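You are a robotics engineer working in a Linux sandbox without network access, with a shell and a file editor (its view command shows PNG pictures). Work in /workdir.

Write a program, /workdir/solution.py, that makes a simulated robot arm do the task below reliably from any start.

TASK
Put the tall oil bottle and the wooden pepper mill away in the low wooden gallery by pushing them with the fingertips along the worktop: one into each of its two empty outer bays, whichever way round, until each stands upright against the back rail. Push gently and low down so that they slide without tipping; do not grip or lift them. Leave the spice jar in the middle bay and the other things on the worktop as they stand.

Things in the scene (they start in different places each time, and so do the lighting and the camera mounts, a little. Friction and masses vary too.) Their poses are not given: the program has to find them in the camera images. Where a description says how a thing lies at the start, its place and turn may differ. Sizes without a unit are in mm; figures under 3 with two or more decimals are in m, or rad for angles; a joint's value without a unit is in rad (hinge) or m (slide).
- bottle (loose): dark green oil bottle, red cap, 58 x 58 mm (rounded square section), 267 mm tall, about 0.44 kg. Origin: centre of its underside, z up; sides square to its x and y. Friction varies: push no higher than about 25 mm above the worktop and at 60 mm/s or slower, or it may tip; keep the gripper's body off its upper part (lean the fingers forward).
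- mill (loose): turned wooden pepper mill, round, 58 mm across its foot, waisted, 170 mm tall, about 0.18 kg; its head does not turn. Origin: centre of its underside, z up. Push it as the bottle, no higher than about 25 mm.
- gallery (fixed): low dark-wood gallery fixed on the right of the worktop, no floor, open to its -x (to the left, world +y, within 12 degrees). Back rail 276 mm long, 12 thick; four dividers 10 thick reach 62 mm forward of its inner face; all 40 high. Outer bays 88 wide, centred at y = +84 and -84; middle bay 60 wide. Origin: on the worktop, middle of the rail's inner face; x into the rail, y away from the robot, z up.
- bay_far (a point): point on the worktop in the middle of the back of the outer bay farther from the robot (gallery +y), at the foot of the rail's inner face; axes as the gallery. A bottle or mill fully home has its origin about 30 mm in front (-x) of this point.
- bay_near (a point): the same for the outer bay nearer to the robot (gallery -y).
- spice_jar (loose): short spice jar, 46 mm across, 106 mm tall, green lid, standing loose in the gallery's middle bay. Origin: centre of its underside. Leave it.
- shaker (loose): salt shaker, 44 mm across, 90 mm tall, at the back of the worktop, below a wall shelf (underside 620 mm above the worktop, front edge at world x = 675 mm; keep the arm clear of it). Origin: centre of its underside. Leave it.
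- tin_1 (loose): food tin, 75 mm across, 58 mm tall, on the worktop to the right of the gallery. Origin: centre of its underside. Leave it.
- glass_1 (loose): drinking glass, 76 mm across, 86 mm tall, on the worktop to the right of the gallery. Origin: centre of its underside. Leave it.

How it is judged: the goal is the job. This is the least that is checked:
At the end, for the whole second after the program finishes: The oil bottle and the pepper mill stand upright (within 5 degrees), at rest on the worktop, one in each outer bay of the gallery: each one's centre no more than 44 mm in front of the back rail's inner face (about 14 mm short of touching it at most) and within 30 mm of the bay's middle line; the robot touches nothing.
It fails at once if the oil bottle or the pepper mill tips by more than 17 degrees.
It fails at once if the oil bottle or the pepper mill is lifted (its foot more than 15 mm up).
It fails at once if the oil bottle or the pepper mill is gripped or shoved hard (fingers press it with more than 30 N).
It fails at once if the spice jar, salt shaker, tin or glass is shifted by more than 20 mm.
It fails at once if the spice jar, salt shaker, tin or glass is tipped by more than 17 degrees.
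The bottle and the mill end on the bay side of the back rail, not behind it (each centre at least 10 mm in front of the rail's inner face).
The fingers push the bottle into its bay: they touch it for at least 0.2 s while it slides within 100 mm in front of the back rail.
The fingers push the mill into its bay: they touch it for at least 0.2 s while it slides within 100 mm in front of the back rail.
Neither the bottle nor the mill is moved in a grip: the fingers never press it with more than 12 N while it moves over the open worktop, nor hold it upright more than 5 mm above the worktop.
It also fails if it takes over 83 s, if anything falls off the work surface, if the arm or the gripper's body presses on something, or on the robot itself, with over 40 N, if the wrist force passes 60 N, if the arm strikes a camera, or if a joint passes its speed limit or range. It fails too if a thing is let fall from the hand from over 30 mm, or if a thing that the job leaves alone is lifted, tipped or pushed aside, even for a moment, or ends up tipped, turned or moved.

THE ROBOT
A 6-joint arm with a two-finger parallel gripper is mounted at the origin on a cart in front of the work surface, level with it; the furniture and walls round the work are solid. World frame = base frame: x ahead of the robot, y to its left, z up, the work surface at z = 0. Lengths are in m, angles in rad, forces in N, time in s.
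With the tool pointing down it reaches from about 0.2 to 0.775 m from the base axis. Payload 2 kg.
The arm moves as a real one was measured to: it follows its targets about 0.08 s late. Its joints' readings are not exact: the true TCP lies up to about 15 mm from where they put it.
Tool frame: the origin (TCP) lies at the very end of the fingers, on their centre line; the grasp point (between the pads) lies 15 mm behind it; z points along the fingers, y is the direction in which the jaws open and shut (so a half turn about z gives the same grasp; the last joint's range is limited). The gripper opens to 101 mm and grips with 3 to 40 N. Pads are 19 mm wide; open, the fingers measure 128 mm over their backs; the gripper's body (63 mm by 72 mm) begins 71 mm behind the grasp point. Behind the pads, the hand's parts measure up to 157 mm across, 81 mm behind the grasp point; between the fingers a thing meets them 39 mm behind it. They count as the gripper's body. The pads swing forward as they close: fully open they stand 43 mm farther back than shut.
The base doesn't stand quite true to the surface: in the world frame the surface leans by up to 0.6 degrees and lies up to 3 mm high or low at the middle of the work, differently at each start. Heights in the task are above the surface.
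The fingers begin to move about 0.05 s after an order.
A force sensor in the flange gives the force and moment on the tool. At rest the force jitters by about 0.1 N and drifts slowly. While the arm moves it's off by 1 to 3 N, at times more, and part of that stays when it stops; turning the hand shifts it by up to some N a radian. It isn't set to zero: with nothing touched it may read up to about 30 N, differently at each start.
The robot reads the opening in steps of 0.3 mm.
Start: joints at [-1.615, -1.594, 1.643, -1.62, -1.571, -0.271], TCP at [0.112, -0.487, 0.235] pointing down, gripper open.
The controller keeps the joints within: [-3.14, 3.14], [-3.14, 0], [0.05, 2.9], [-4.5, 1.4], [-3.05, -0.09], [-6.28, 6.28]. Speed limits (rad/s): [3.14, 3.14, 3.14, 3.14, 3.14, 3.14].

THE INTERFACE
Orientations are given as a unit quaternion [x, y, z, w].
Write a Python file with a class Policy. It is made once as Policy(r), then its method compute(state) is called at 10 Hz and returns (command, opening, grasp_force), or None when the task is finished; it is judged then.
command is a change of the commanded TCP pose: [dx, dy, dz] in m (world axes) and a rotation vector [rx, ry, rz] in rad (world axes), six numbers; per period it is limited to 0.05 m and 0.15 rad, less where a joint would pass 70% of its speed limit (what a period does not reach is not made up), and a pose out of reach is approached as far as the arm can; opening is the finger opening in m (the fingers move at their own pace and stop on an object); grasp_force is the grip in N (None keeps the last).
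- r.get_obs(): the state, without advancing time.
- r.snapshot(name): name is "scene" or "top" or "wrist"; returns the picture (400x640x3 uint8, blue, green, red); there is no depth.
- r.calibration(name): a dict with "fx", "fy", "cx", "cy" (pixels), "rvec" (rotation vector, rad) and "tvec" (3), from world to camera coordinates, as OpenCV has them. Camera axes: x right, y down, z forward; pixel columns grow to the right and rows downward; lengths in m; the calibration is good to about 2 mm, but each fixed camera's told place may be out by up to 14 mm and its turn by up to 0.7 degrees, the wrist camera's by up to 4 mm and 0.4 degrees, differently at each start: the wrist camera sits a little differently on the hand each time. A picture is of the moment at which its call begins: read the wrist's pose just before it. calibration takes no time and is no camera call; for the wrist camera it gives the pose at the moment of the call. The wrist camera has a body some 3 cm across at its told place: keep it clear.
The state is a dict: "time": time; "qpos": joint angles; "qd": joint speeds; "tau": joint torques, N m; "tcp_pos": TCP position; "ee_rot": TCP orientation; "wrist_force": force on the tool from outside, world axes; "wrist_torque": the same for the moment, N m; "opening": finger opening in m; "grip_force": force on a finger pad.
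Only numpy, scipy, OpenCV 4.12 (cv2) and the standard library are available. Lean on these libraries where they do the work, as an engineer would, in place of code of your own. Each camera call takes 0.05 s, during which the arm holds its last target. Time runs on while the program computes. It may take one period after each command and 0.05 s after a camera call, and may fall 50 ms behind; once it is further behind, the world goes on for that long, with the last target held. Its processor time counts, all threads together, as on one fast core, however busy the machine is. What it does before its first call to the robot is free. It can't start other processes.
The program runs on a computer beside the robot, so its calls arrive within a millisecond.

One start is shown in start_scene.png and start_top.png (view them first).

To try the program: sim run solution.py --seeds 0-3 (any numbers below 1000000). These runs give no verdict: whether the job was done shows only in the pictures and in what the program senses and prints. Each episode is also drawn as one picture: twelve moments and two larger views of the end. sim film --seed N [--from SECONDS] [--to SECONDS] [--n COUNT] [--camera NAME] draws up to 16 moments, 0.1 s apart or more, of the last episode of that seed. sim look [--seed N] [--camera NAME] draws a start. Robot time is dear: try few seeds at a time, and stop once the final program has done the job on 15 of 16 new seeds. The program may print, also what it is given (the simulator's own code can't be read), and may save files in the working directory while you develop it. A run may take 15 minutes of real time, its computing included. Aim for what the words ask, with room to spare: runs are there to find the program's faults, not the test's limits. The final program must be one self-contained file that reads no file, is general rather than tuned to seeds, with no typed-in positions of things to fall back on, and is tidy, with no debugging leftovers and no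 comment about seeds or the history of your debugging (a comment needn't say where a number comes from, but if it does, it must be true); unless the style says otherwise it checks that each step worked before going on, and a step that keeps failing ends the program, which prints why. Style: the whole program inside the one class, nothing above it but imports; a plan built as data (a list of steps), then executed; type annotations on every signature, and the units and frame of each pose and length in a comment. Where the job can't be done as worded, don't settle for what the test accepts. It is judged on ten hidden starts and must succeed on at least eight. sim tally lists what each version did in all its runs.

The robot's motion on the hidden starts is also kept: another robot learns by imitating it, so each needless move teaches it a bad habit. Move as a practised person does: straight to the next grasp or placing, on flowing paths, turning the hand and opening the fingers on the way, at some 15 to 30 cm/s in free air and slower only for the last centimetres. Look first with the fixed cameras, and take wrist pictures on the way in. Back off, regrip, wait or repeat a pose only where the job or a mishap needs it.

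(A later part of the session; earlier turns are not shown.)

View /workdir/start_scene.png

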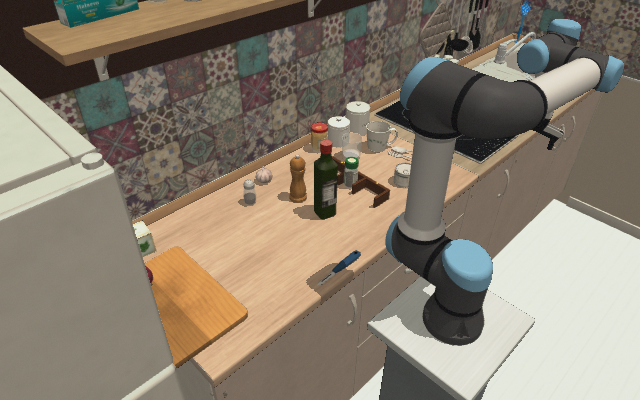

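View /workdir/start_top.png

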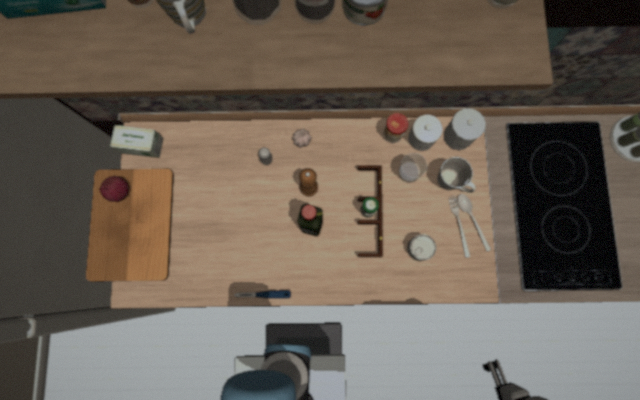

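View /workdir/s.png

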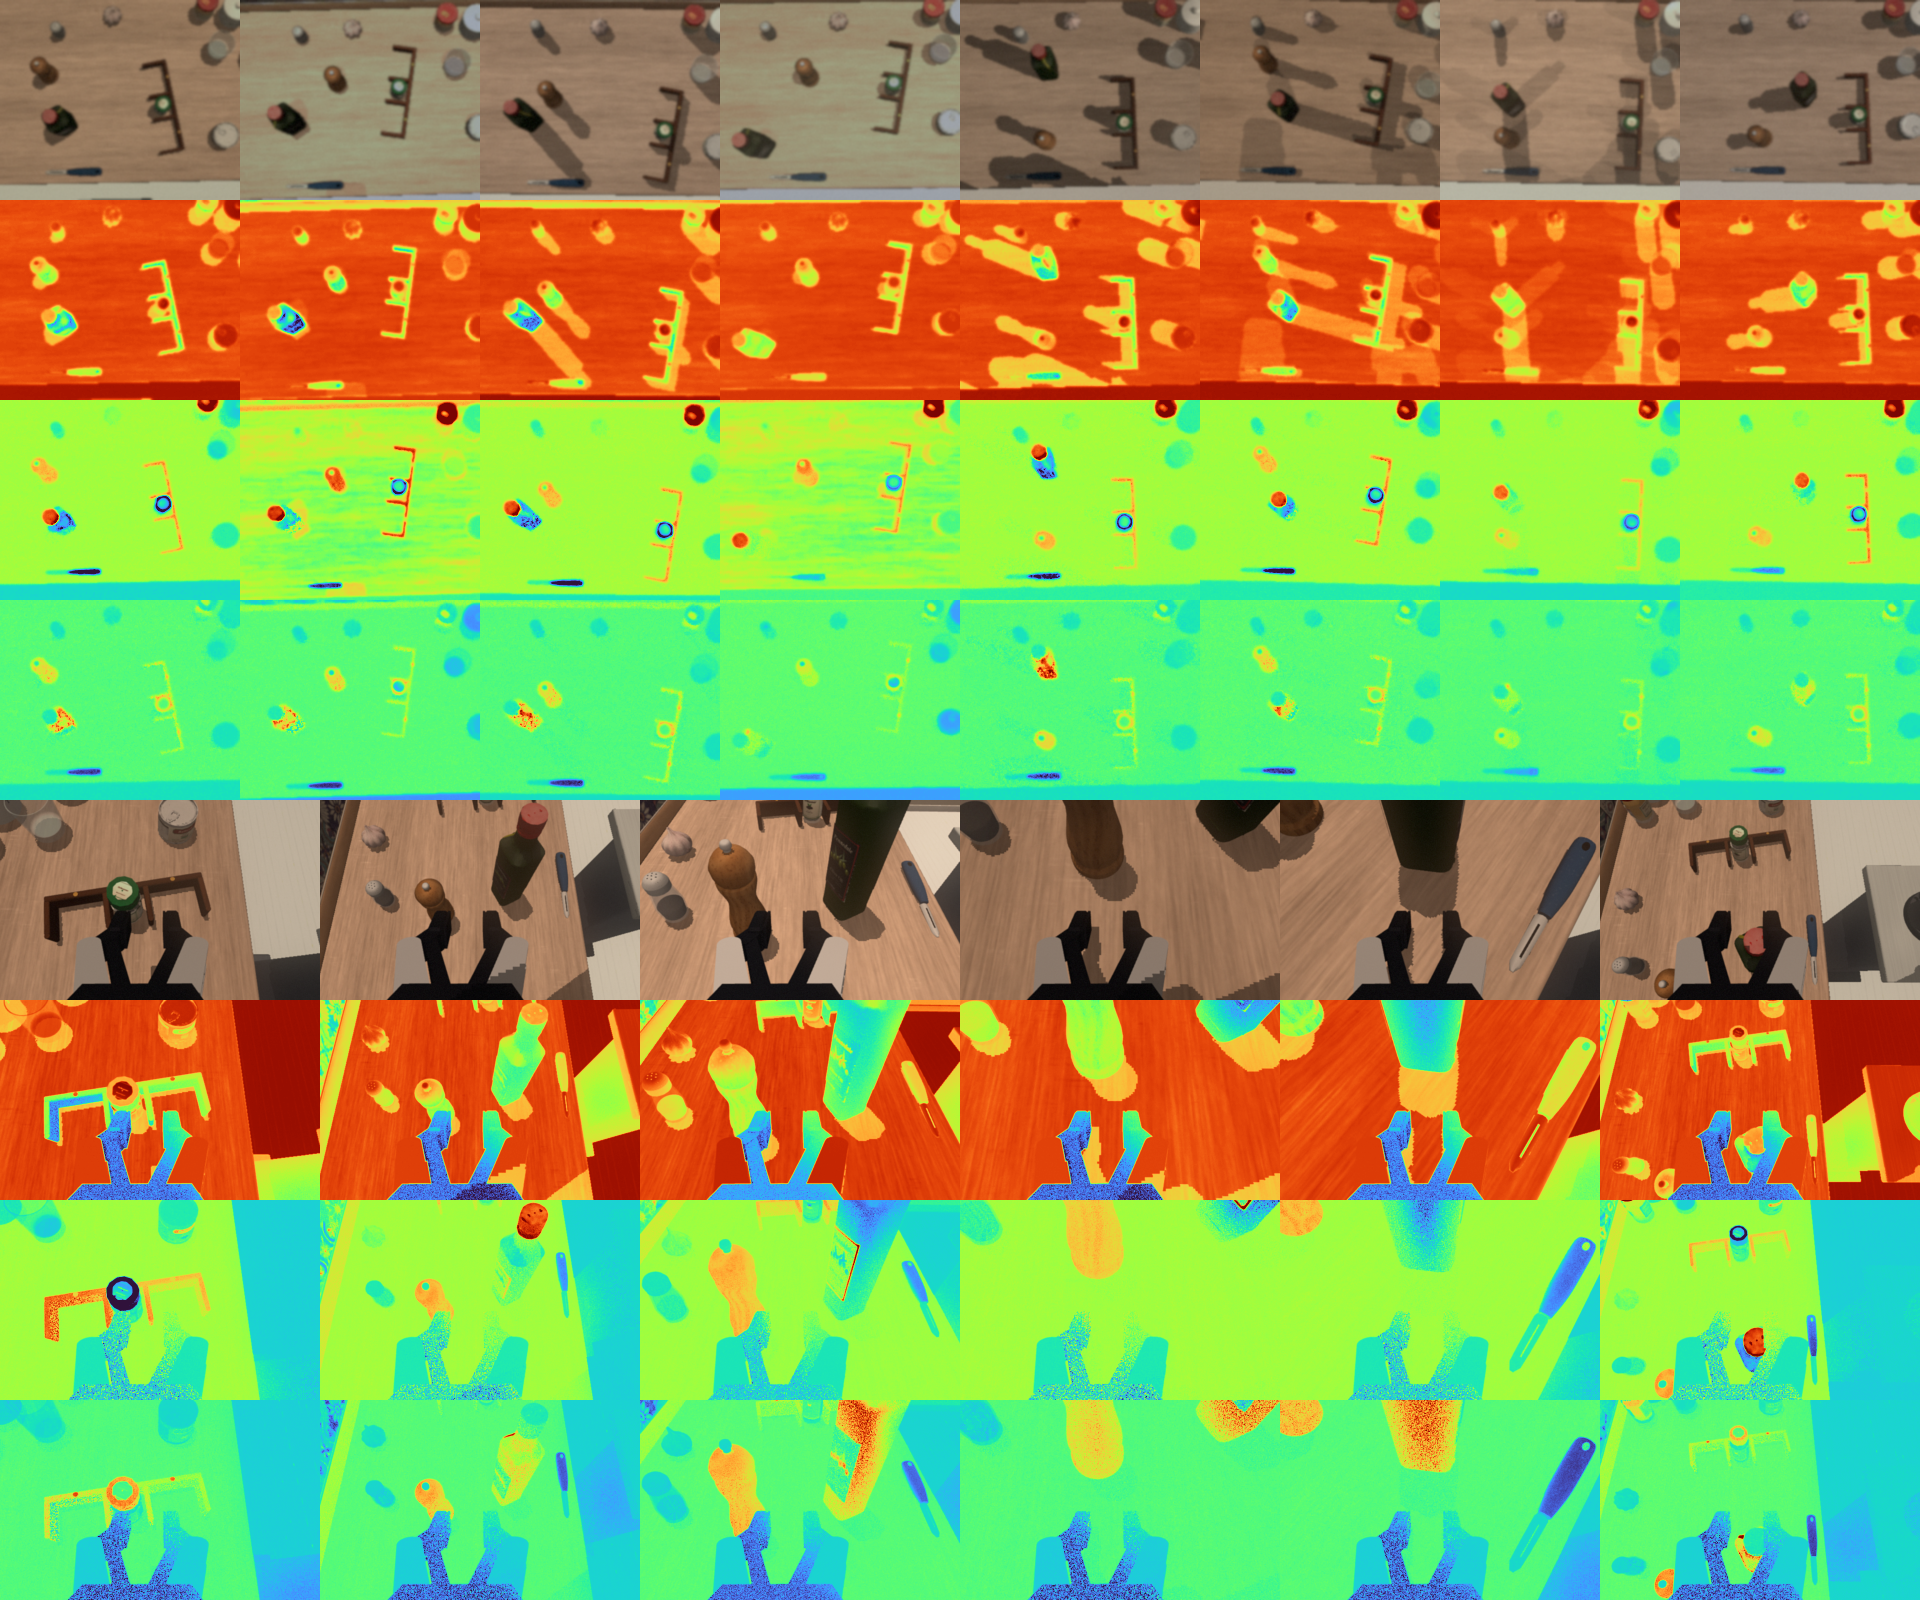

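```bash
cd /workdir; cat > fing.py <<'E'
import cv2,numpy as np,pickle
np.set_printoptions(precision=2,suppress=True,linewidth=150)
def edge(g,p,n,t,S=16):
    s=np.arange(-S,S+1);k=np.arange(-t,t+1)
    n=np.array(n,float);n/=np.linalg.norm(n);tt=np.array([-n[1],n[0]])
    uv=(np.array(p)+s[None,:,None]*n+k[:,None,None]*tt).astype('f4')
    pr=cv2.remap(g,uv,None,cv2.INTER_LINEAR).mean(0)
    d=np.diff(np.log(pr+10));i=np.argmax(np.convolve(d,[1,1,1],'same')[3:-3])+3
    w=np.clip(np.diff(pr)[i-2:i+3],0,None)
    return (w*(s[i-2:i+3]+.5)).sum()/w.sum()
M=[]
for i in range(40):
    g=cv2.imread(f'L/wrist_{i}.png').astype('f4').mean(2)
    v=edge(g,(466,268),(0,-1),4); y=268-v
    a=edge(g,(156,y+22),(1,-.15),10); b=edge(g,(443,y+22),(-1,-.12),10)
    M.append([y,156+a,443-b,443-b-156-a])
M=np.array(M);print(M.T,M.mean(0),M.std(0))
log,pics=pickle.load(open('d/e1.pk','rb'))
print([l['opening'] for l in log[15:45]])
cv2.imwrite('s.png',np.vstack([np.hstack([cv2.resize(np.clip(pics[i][3][a:a+230,b:b+330]*1.8,0,255).astype('u1'),None,fx=3,fy=3,interpolation=cv2.INTER_CUBIC) for i,a,b in row]) for row in (((14,0,130),(22,0,130)),((11,60,100),(18,170,130)))]))
E
python3 fing.py
```

View /workdir/s.png

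```text
[[270.19 268.38 271.19 264.18 257.06 254.21 267.22 264.2  267.74 264.02 271.02 270.2  263.22 266.08 268.99 265.47 272.   261.21 273.19 267.15 264.15
  261.21 265.21 270.21 256.91 268.66 273.21 261.22 257.28 270.19 267.21 259.26 265.23 253.69 270.22 266.22 260.22 263.24 270.07 259.2 ]
 [156.26 146.2  157.31 152.22 156.59 157.66 154.23 149.81 150.02 157.3  150.04 159.77 149.89 158.13 156.19 155.55 150.71 149.25 153.55 148.89 152.41
  153.24 156.95 152.2  146.33 146.79 151.41 162.13 150.33 153.24 156.17 161.55 150.77 153.98 150.05 158.97 159.76 154.37 155.46 158.1 ]
 [441.47 430.12 438.43 439.5  435.5  439.93 443.45 435.47 434.49 443.14 428.78 439.41 439.17 444.83 440.24 429.36 437.06 438.62 441.13 431.86 439.43
  439.43 437.94 441.39 428.82 430.51 435.56 443.49 432.29 439.75 436.09 446.87 437.8  438.37 433.39 437.16 440.4  433.06 440.22 442.88]
 [285.21 283.93 281.12 287.29 278.91 282.27 289.22 285.66 284.47 285.84 278.74 279.63 289.27 286.71 284.04 273.81 286.35 289.36 287.58 282.97 287.02
  286.19 280.98 289.19 282.49 283.72 284.15 281.36 281.96 286.5  279.92 285.32 287.04 284.39 283.34 278.19 280.64 278.69 284.75 284.77]] [265.24 153.84 437.67 283.82] [5.14 4.1  4.5  3.49]
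[0.10065, 0.10065, 0.10065, 0.10065, 0.10065, 0.10065, 0.10065, 0.10065, 0.10065, 0.10065, 0.10065, 0.10065, 0.09834, 0.09009, 0.07887, 0.06435, 0.04752, 0.03234, 0.02805, 0.02805, 0.02805, 0.02805, 0.02805, 0.02805, 0.02805, 0.02805, 0.02805, 0.02805, 0.02805, 0.02805]
```

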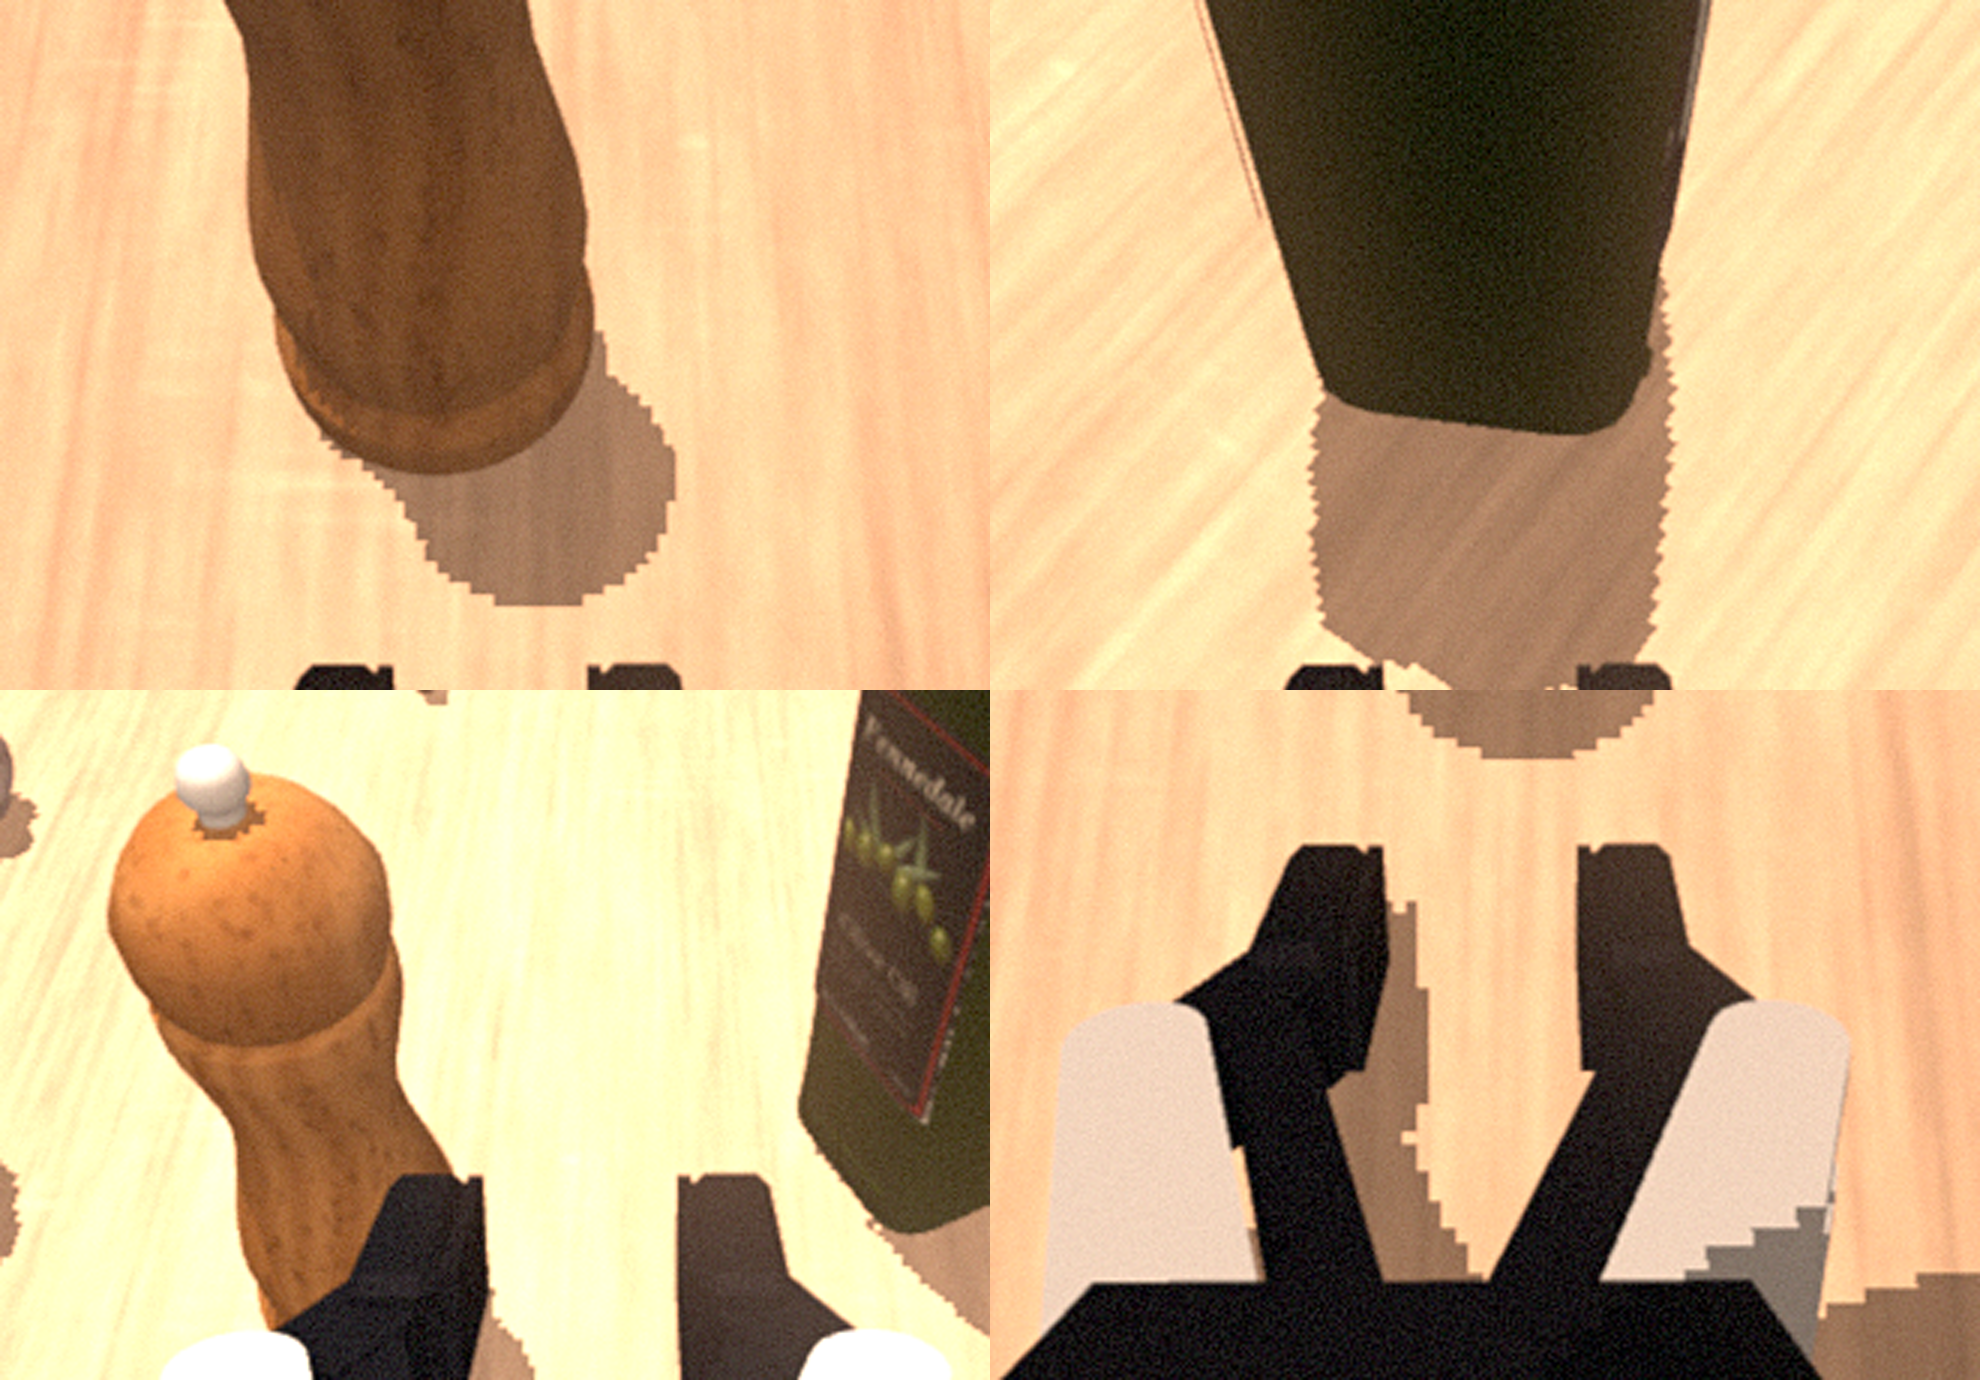

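```bash
cd /workdir; cat > perc.py <<'E'
from typing import Any, Callable, Iterator, Optional

import cv2
import numpy as np
from scipy.optimize import least_squares
from scipy.spatial.transform import Rotation


class Policy:
    # ------------------------------------------------------------------ shapes
    # Outlines of the things: (height above the foot, half width) in m.
    PROFILE = {
        "bottle": [(0.0, 0.029), (0.05, 0.029), (0.1, 0.029), (0.15, 0.029), (0.195, 0.029),
                   (0.222, 0.014), (0.241, 0.014), (0.241, 0.017), (0.267, 0.017)],
        "mill": [(0.0, 0.029), (0.008, 0.029), (0.016, 0.0255), (0.04, 0.026), (0.06, 0.021), (0.08, 0.0175),
                 (0.105, 0.023), (0.115, 0.021), (0.135, 0.024), (0.15, 0.018), (0.159, 0.007)],
        "jar": [(0.0, 0.023), (0.106, 0.023)],
    }
    CORNER = 0.008      # m, radius of the bottle's corners

    def build_shapes(self) -> dict[str, list[np.ndarray]]:
        """Each thing as a list of convex pieces (corner points in m, in the thing's own frame)."""
        def box(xs: tuple, ys: tuple, zs: tuple) -> np.ndarray:
            return np.array([(x, y, z) for x in xs for y in ys for z in zs])

        angle = (np.arange(32) + 0.5) * np.pi / 16
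        circle = np.column_stack([np.cos(angle), np.sin(angle)])
        shapes = {}
        for name, profile in self.PROFILE.items():
            rings = []
            for z, half in profile:
                corner = self.CORNER if name == "bottle" and half > 0.02 else half
                rings.append(np.column_stack([corner * circle + (half - corner) * np.sign(circle), np.full(32, z)]))
            shapes[name] = [np.vstack(pair) for pair in zip(rings, rings[1:])]
        shapes["gallery"] = [box((0.0, 0.012), (-0.138, 0.138), (0.0, 0.04))] + [
            box((-0.062, 0.001), (y - 0.005, y + 0.005), (0.0, 0.04)) for y in (-0.133, -0.035, 0.035, 0.133)]
        shapes["hand"] = [box((-0.01, 0.01), (s * 0.012, s * 0.026), (-0.03, -0.002)) for s in (-1, 1)] + [
            box((-0.014, 0.014), (0.0, s * 0.041), (-0.11, -0.03)) for s in (-1, 1)]
        return shapes

    # -------------------------------------------------------------- perception
    @staticmethod
    def to_world(points: np.ndarray, pose: np.ndarray) -> np.ndarray:
        c, s = np.cos(pose[3]), np.sin(pose[3])
        return points @ np.array([[c, s, 0], [-s, c, 0], [0, 0, 1]]) + pose[:3]

    @staticmethod
    def project(view: dict, points: np.ndarray) -> np.ndarray:
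        p = points @ view["R"].T + view["t"]
        return p[..., :2] / p[..., 2:] * view["f"] + view["c"]

    def make_view(self, image: np.ndarray, cal: dict, shift: np.ndarray) -> dict:
        view = {"R": Rotation.from_rotvec(cal["rvec"]).as_matrix(), "t": np.asarray(cal["tvec"]) + shift,
                "f": np.array([cal["fx"], cal["fy"]]), "c": np.array([cal["cx"], cal["cy"]]),
                "image": image.astype(np.float32), "hand": np.zeros(image.shape[:2], np.uint8)}
        return view

    def colour(self, view: dict) -> None:
        grid = np.stack(np.meshgrid(np.arange(0.34, 0.8, 0.01), np.arange(-0.3, 0.36, 0.01), [0.0]), -1).reshape(-1, 3)
        grid = grid[(grid @ view["R"].T + view["t"])[:, 2] > 0.05]
        uv = self.project(view, grid)
        uv = uv[self.lookup(1 - view["hand"], uv) > 0]
        colours = self.lookup(view["image"], uv)
        wood = np.median(colours[colours[:, 1] >= np.percentile(colours[:, 1], 35)], axis=0)
        view["log"] = cv2.log((cv2.GaussianBlur(view["image"], (0, 0), 0.8) + 6) / (wood + 6))

    @staticmethod
    def lookup(picture: np.ndarray, uv: np.ndarray) -> np.ndarray:
        """Values of a picture at pixel places uv (..., 2); zero outside it."""
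        grid = np.atleast_3d(uv.T).T if uv.ndim == 2 else uv
        values = cv2.remap(picture, np.ascontiguousarray(grid, np.float32), None, cv2.INTER_LINEAR)
        return values.reshape(uv.shape[:-1] + picture.shape[2:])

    @staticmethod
    def evidence(view: dict, name: str) -> np.ndarray:
        blue, green, red = cv2.split(view["log"])
        dark = np.clip(-green - 0.45, 0, 0.8)
        if name == "bottle":
            return dark + np.clip(2 * (2 * green - red - blue), -0.2, 0.5)
        if name == "gallery":
            return dark + np.clip(2 * (red - blue), -0.5, 0.6)
        if name == "mill":
            return np.clip(red - blue, 0, 0.5)
        if name == "cap":
            return np.clip(red - 2 * green + blue, 0, 0.6)
        return np.clip(blue - red, 0, 0.3)

    def hulls(self, view: dict, pieces: list[np.ndarray]) -> list[tuple[np.ndarray, np.ndarray]]:
        result = []
        for piece in pieces:
            if (piece @ view["R"][2] + view["t"][2]).min() > 0.02:
                uv = self.project(view, piece)
                order = cv2.convexHull(uv.astype(np.float32), returnPoints=False)[:, 0]
                result.append((piece[order], uv[order]))
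        return result

    def placed(self, name: str, pose: np.ndarray) -> list[np.ndarray]:
        return [self.to_world(piece, pose) for piece in self.shapes[name]]

    def silhouette(self, view: dict, pieces: list[np.ndarray], grow: int = 0) -> np.ndarray:
        mask = np.zeros(view["hand"].shape, np.uint8)
        for _, uv in self.hulls(view, pieces):
            cv2.fillConvexPoly(mask, np.round(uv * 16).astype(np.int32), 1, shift=4)
        return cv2.dilate(mask, np.ones((2 * grow + 1,) * 2, np.uint8)) if grow else mask

    def outline(self, view: dict, name: str, pose: np.ndarray, free: np.ndarray) -> tuple[np.ndarray, np.ndarray]:
        pieces = self.placed(name, pose)
        hulls = self.hulls(view, pieces)
        if not hulls:
            return np.zeros((0, 3)), np.zeros((0, 2))
        start = np.vstack([p for p, _ in hulls])
        edge = np.vstack([np.roll(p, -1, 0) - p for p, _ in hulls])
        along = np.vstack([np.roll(uv, -1, 0) - uv for _, uv in hulls])
        reach = np.cumsum(np.linalg.norm(edge, axis=1))
        at = np.interp(np.arange(0.001, reach[-1], 0.002), np.r_[0, reach], np.arange(len(reach) + 1))
        index = at.astype(int)
        points = start[index] + edge[index] * (at - index)[:, None]
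        normals = along[index, ::-1] * (1, -1) / np.linalg.norm(along[index], axis=1, keepdims=True)
        uv = self.project(view, points)
        mask = self.silhouette(view, pieces)
        keep = (self.lookup(free, uv) > 0) & (self.lookup(mask, uv + 1.5 * normals) == 0) & (
            self.lookup(mask, uv + 4 * normals) == 0)
        return points[keep], normals[keep]

    def find_edges(self, view: dict, likeness: np.ndarray, uv: np.ndarray, normals: np.ndarray,
                   reach: int) -> tuple[np.ndarray, np.ndarray]:
        steps = np.arange(-reach - 3, reach + 4)
        rays = uv[:, None] + steps[:, None] * normals[:, None]
        profile = self.lookup(likeness, rays)
        drop = cv2.filter2D(profile, -1, np.array([[0.5, 1, 1, 0, -1, -1, -0.5]]) / 2.5)[:, 3:-3]
        best = np.argmax(drop * (1 - 0.3 * (steps[3:-3] / reach) ** 2), axis=1)
        rows = np.arange(len(uv))
        across = self.lookup(view["image"], rays)[rows[:, None], best[:, None] + np.arange(7)]
        inner, outer = across[:, :2].mean(1, keepdims=True), across[:, -2:].mean(1, keepdims=True)
        share = ((across[:, 1:6] - outer) * (inner - outer)).sum(2) / (((inner - outer) ** 2).sum(2) + 1e-6)
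        return steps[best + 3] + np.clip(share.sum(1) - 2.5, -1.5, 1.5), drop[rows, best] > 0.25

    def fit(self, view: dict, name: str, pose: np.ndarray, sigma: np.ndarray, free: np.ndarray,
            reaches: tuple) -> tuple[np.ndarray, float]:
        evidence = self.evidence(view, name)
        if name == "bottle":
            evidence = np.maximum(evidence, 2 * self.evidence(view, "cap"))
        prior, agreement = pose.copy(), 0.0
        inside = (self.silhouette(view, self.placed(name, pose)) & free) > 0
        if inside.sum() < 100:
            return prior, 0.0
        likeness = np.clip(evidence / max(float(np.percentile(evidence[inside], 60)), 0.08), 0, 1)
        for reach in reaches:
            points, normals = self.outline(view, name, pose, free)
            if len(points) < 20:
                return prior, 0.0
            uv = self.project(view, points)
            offset, found = self.find_edges(view, likeness, uv, normals, reach)
            own = self.to_world(points - pose[:3], np.array([0, 0, 0, -pose[3]]))
            slope = np.column_stack([((self.project(view, self.to_world(own, pose + d)) - uv) * normals).sum(1) / 1e-5
                                     for d in np.eye(4) * 1e-5])
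            step, miss = np.zeros(4), offset
            for scale in np.geomspace(reach, 0.7, 8):
                weight = found / (1 + (miss / scale) ** 2) ** 2 / 4
                step = np.linalg.solve((slope.T * weight) @ slope + np.diag(sigma ** -2.0),
                                       (slope.T * weight) @ offset + (prior - pose) / sigma ** 2)
                miss = offset - slope @ step
            pose = pose + step
            agreement = float(np.mean(found & (np.abs(miss) < 1.2)))
        self.dbg = (uv, normals, offset, found, miss, own)
        return pose, agreement

    def survey(self, view: dict) -> dict:
        cell = 0.003
        xs, ys = np.arange(0.24, 0.9, cell), np.arange(-0.48, 0.42, cell)
        grid = np.stack(np.meshgrid(xs, ys, [0.0], indexing="ij"), -1)[:, :, 0]

        def plan_view(picture: np.ndarray, height: float) -> np.ndarray:
            return self.lookup(picture, self.project(view, grid + (0, 0, height)))

        def blob(picture: np.ndarray, height: float, radius: float) -> np.ndarray:
            return cv2.GaussianBlur(plan_view(picture, height), (0, 0), 0.6 * radius / cell)

        def peak(score: np.ndarray) -> np.ndarray:
            return np.r_[grid[np.unravel_index(np.argmax(score), score.shape)], 0.0]

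        everywhere = np.ones_like(view["hand"])
        flat = np.array([1, 1, 1e-4, 1]) * 0.1
        things = {}
        seen = plan_view(self.evidence(view, "gallery"), 0.035)
        best = -np.inf
        for yaw in np.radians(np.arange(-104, -75, 2)):
            template = np.zeros((111, 61), np.float32)
            for piece in self.placed("gallery", np.array([0, 0, 0, yaw])):
                corners = cv2.convexHull(np.round((piece[:, 1::-1] / cell + (30, 55)) * 16).astype(np.int32))
                cv2.fillConvexPoly(template, corners, 1.0, shift=4)
            score = cv2.filter2D(seen, -1, template - cv2.GaussianBlur(template, (0, 0), 3))
            score *= (grid[..., 0] > 0.4) & (grid[..., 0] < 0.7) & (grid[..., 1] < 0.1)
            if score.max() > best:
                best, things["gallery"] = score.max(), peak(score) + (0, 0, 0, yaw)
        things["gallery"], q = self.fit(view, "gallery", things["gallery"], flat, everywhere, (3, 2))
        self.q = [q]
        left = (self.to_world(grid - things["gallery"][:3], -things["gallery"] * (0, 0, 0, 1))[..., 0] < -0.06) & (
            grid[..., 0] > 0.33) & (grid[..., 0] < 0.82) & (grid[..., 1] < 0.34)
        body = np.maximum(self.evidence(view, "bottle"), 0)
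        guess = peak(left * blob(self.evidence(view, "cap"), 0.258, 0.017) * blob(body, 0.1, 0.04))
        fits = [self.fit(view, "bottle", guess + (0, 0, 0, yaw), flat * (1, 1, 1, 5), everywhere, (3, 2, 2))
                for yaw in np.radians([0, 22, 45, 67])]
        things["bottle"], q = max(fits, key=lambda fit: fit[1])
        self.q.append(q)
        free = 1 - self.silhouette(view, self.placed("bottle", things["bottle"]) + self.placed("gallery", things["gallery"]), 1)
        warm = self.evidence(view, "mill") * free
        guess = peak(left * (blob(warm, 0.135, 0.024) + 0.6 * blob(warm, 0.03, 0.027) - blob(warm, 0.08, 0.08)))
        things["mill"], q = self.fit(view, "mill", guess, flat, free, (4, 2, 2))
        self.q.append(q)
        pale = blob(self.evidence(view, "pale") * free, 0.05, 0.022) * left * (grid[..., 0] > 0.6)
        for name in ("pale_1", "pale_2"):
            things[name] = peak(pale)
            pale *= np.linalg.norm(grid - things[name][:3], axis=2) > 0.06
        return things
E
cat > t1.py <<'E'
import pickle,cv2,numpy as np,time
from perc import Policy
np.set_printoptions(precision=3,suppress=True,linewidth=150)
P=Policy();P.shapes=P.build_shapes()
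a,b=[pickle.load(open(f'd/p{k}.pk','rb'))['c_top'] for k in (0,1)]
cal={k:(a[k]+b[k])/2 for k in a}
T=[];S=[]
for i in range(40):
    im=cv2.imread(f'L/top_{i}.png');t=time.time()
    v=P.make_view(im,cal,0);P.colour(v);th=P.survey(v);S.append(th)
    print(i,round(time.time()-t,2),np.array(P.q),*[th[k][[0,1,3]] for k in ('gallery','bottle','mill')],th['pale_1'][:2],th['pale_2'][:2])
    k=1.6;o=cv2.resize(np.clip(im*1.4,0,255).astype('u1'),None,fx=k,fy=k,interpolation=cv2.INTER_CUBIC)
    for n in th:
        p,_=P.outline(v,n if n in P.shapes else 'jar',th[n],1-v['hand'])
        for u in P.project(v,p)[::2]: o[int((u[1]+.5)*k),int((u[0]+.5)*k)]=(255,255,0)
    T.append(o[int(115*k):int(290*k),int(185*k):int(410*k)])
pickle.dump(S,open('d/scenes.pk','wb'))
cv2.imwrite('s.png',np.vstack([np.hstack(T[i*5:i*5+5]) for i in range(4)]))
cv2.imwrite('t.png',np.vstack([np.hstack(T[i*5:i*5+5]) for i in range(4,8)]))
E
python3 t1.py
```

View /workdir/t.png

```text
0 0.34 [0.852 0.871 0.949] [ 0.557 -0.199 -1.778] [ 0.606 -0.048  1.304] [0.526 0.186 0.   ] [0.783 0.135] [ 0.777 -0.048]
1 0.29 [0.912 0.961 0.901] [ 0.528 -0.192 -1.384] [0.476 0.123 0.603] [0.632 0.181 0.001] [0.759 0.147] [ 0.801 -0.018]
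2 0.25 [0.83  0.86  0.926] [ 0.526 -0.147 -1.72 ] [0.625 0.045 0.191] [0.431 0.111 0.004] [0.762 0.114] [ 0.789 -0.03 ]
3 0.26 [0.731 0.898 0.98 ] [ 0.475 -0.255 -1.534] [0.678 0.164 0.914] [ 0.463 -0.067 -0.003] [0.792 0.192] [ 0.789 -0.036]
4 0.29 [0.882 0.971 0.942] [ 0.567 -0.181 -1.724] [0.482 0.158 0.724] [0.604 0.031 0.008] [0.75  0.144] [0.624 0.096]
5 0.27 [0.712 0.928 0.746] [ 0.474 -0.168 -1.654] [0.524 0.022 0.314] [0.44  0.198 0.001] [0.741 0.162] [0.636 0.018]
6 0.27 [0.83  0.917 0.905] [ 0.501 -0.237 -1.651] [0.597 0.21  0.674] [ 0.479 -0.038  0.002] [0.759 0.222] [ 0.6   -0.021]
7 0.27 [0.84  0.981 0.884] [ 0.575 -0.169 -1.677] [0.531 0.019 0.141] [ 0.638  0.108 -0.005] [0.747 0.195] [ 0.798 -0.006]
8 0.29 [0.74  0.926 0.782] [ 0.473 -0.274 -1.434] [0.51  0.029 0.607] [0.42  0.145 0.006] [0.774 0.204] [0.639 0.09 ]
9 0.27 [0.78  0.926 0.969] [ 0.493 -0.214 -1.48 ] [ 0.503 -0.034  0.31 ] [0.431 0.066 0.002] [0.765 0.075] [ 0.786 -0.048]
10 0.26 [0.69  0.816 0.92 ] [ 0.525 -0.227 -1.695] [0.408 0.144 0.864] [ 0.563  0.129 -0.002] [0.741 0.147] [ 0.783 -0.006]
11 0.26 [0.936 0.854 0.733] [ 0.435 -0.253 -1.776] [0.492 0.165 0.822] [ 0.555  0.102 -0.004] [0.765 0.147] [ 0.765 -0.039]
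12 0.3 [0.673 0.872 0.974] [ 0.444 -0.253 -1.735] [ 0.519 -0.019  0.929] [0.677 0.09  0.004] [0.789 0.12 ] [ 0.78  -0.033]
13 0.26 [0.899 0.978 0.88 ] [ 0.58  -0.223 -1.661] [0.455 0.147 1.667] [0.644 0.056 0.001] [0.771 0.201] [ 0.801 -0.036]
14 0.25 [0.848 0.782 0.765] [ 0.477 -0.172 -1.41 ] [0.416 0.159 0.117] [ 0.668  0.094 -0.003] [0.747 0.246] [ 0.765 -0.027]
15 0.25 [0.897 0.86  0.747] [ 0.579 -0.225 -1.759] [0.415 0.189 1.075] [ 0.62   0.053 -0.   ] [0.768 0.183] [ 0.639 -0.15 ]
16 0.25 [0.765 0.914 0.984] [ 0.468 -0.188 -1.637] [ 0.416  0.16  -0.085] [ 0.564 -0.011 -0.005] [0.744 0.159] [ 0.789 -0.039]
17 0.27 [0.886 0.944 0.84 ] [ 0.528 -0.207 -1.616] [ 0.457 -0.045  0.781] [ 0.489  0.2   -0.003] [0.759 0.063] [ 0.798 -0.03 ]
18 0.29 [0.597 0.88  0.931] [ 0.57  -0.267 -1.738] [0.539 0.06  1.019] [0.617 0.135 0.003] [0.747 0.183] [ 0.78  -0.042]
19 0.37 [0.764 0.898 0.924] [ 0.506 -0.081 -1.74 ] [0.428 0.206 0.882] [ 0.683  0.135 -0.007] [0.762 0.177] [ 0.774 -0.024]
20 0.26 [0.792 0.906 0.799] [ 0.478 -0.194 -1.549] [0.638 0.053 0.191] [ 0.427  0.061 -0.001] [0.744 0.138] [ 0.786 -0.012]
21 0.28 [0.581 0.894 0.823] [ 0.53  -0.138 -1.774] [0.609 0.008 0.001] [ 0.497  0.105 -0.003] [0.711 0.186] [ 0.768 -0.027]
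22 0.26 [0.735 0.942 0.875] [ 0.546 -0.138 -1.537] [0.477 0.019 0.755] [ 0.639 -0.016  0.004] [0.735 0.147] [0.636 0.078]
23 0.27 [0.784 0.861 0.905] [ 0.54  -0.225 -1.769] [0.516 0.056 0.914] [ 0.664  0.119 -0.001] [0.771 0.147] [ 0.792 -0.021]
24 0.26 [0.939 0.907 0.983] [ 0.583 -0.128 -1.587] [0.706 0.087 0.86 ] [0.52  0.014 0.003] [0.792 0.162] [ 0.66  -0.012]
25 0.37 [0.735 0.962 0.885] [ 0.468 -0.271 -1.647] [0.534 0.097 0.697] [ 0.432  0.111 -0.003] [0.768 0.147] [ 0.792 -0.024]
26 0.28 [0.814 0.907 0.951] [ 0.5   -0.263 -1.49 ] [ 0.427  0.06  -0.145] [0.607 0.134 0.   ] [0.78  0.141] [ 0.777 -0.027]
27 0.26 [0.654 0.905 0.91 ] [ 0.556 -0.254 -1.672] [0.527 0.04  0.334] [ 0.616  0.054 -0.002] [0.78 0.15] [ 0.795 -0.024]
28 0.35 [0.923 0.884 0.85 ] [ 0.561 -0.1   -1.746] [0.427 0.2   0.876] [ 0.664  0.009 -0.003] [0.783 0.165] [ 0.783 -0.006]
29 0.37 [0.827 0.948 0.959] [ 0.575 -0.104 -1.678] [0.506 0.115 0.646] [ 0.629  0.162 -0.   ] [0.732 0.102] [ 0.765 -0.036]
30 0.29 [0.703 0.842 0.786] [ 0.489 -0.234 -1.557] [ 0.564 -0.054  0.648] [ 0.436  0.075 -0.001] [0.783 0.123] [ 0.792 -0.042]
31 0.26 [0.713 0.74  0.982] [ 0.555 -0.249 -1.589] [0.497 0.095 0.615] [ 0.627  0.059 -0.   ] [0.753 0.084] [ 0.786 -0.024]
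32 0.26 [0.869 0.906 0.968] [ 0.466 -0.249 -1.647] [0.628 0.106 0.179] [0.521 0.113 0.006] [0.741 0.084] [ 0.645 -0.201]
33 0.38 [0.85  0.959 0.944] [ 0.487 -0.193 -1.674] [0.451 0.094 0.367] [0.61  0.031 0.008] [0.717 0.105] [ 0.756 -0.045]
34 0.28 [0.905 0.959 0.838] [ 0.47  -0.237 -1.492] [0.561 0.001 0.368] [ 0.449  0.198 -0.   ] [0.72  0.126] [ 0.798 -0.021]
35 0.26 [0.82  0.962 0.933] [ 0.464 -0.295 -1.404] [0.519 0.086 0.522] [0.432 0.053 0.003] [0.744 0.198] [ 0.783 -0.03 ]
36 0.28 [0.787 0.889 0.85 ] [ 0.544 -0.302 -1.61 ] [0.512 0.063 0.425] [ 0.589 -0.002 -0.002] [0.732 0.123] [ 0.636 -0.222]
37 0.28 [0.725 0.94  0.783] [ 0.465 -0.28  -1.515] [0.532 0.029 0.371] [ 0.427 -0.098 -0.001] [0.783 0.096] [ 0.774 -0.039]
38 0.28 [0.938 0.83  0.946] [ 0.558 -0.168 -1.528] [0.528 0.008 0.201] [ 0.627 -0.006  0.001] [0.759 0.072] [ 0.771 -0.036]
39 0.27 [0.811 0.982 0.973] [ 0.456 -0.225 -1.643] [0.552 0.071 0.732] [ 0.404  0.14  -0.005] [0.777 0.159] [ 0.792 -0.039]
```

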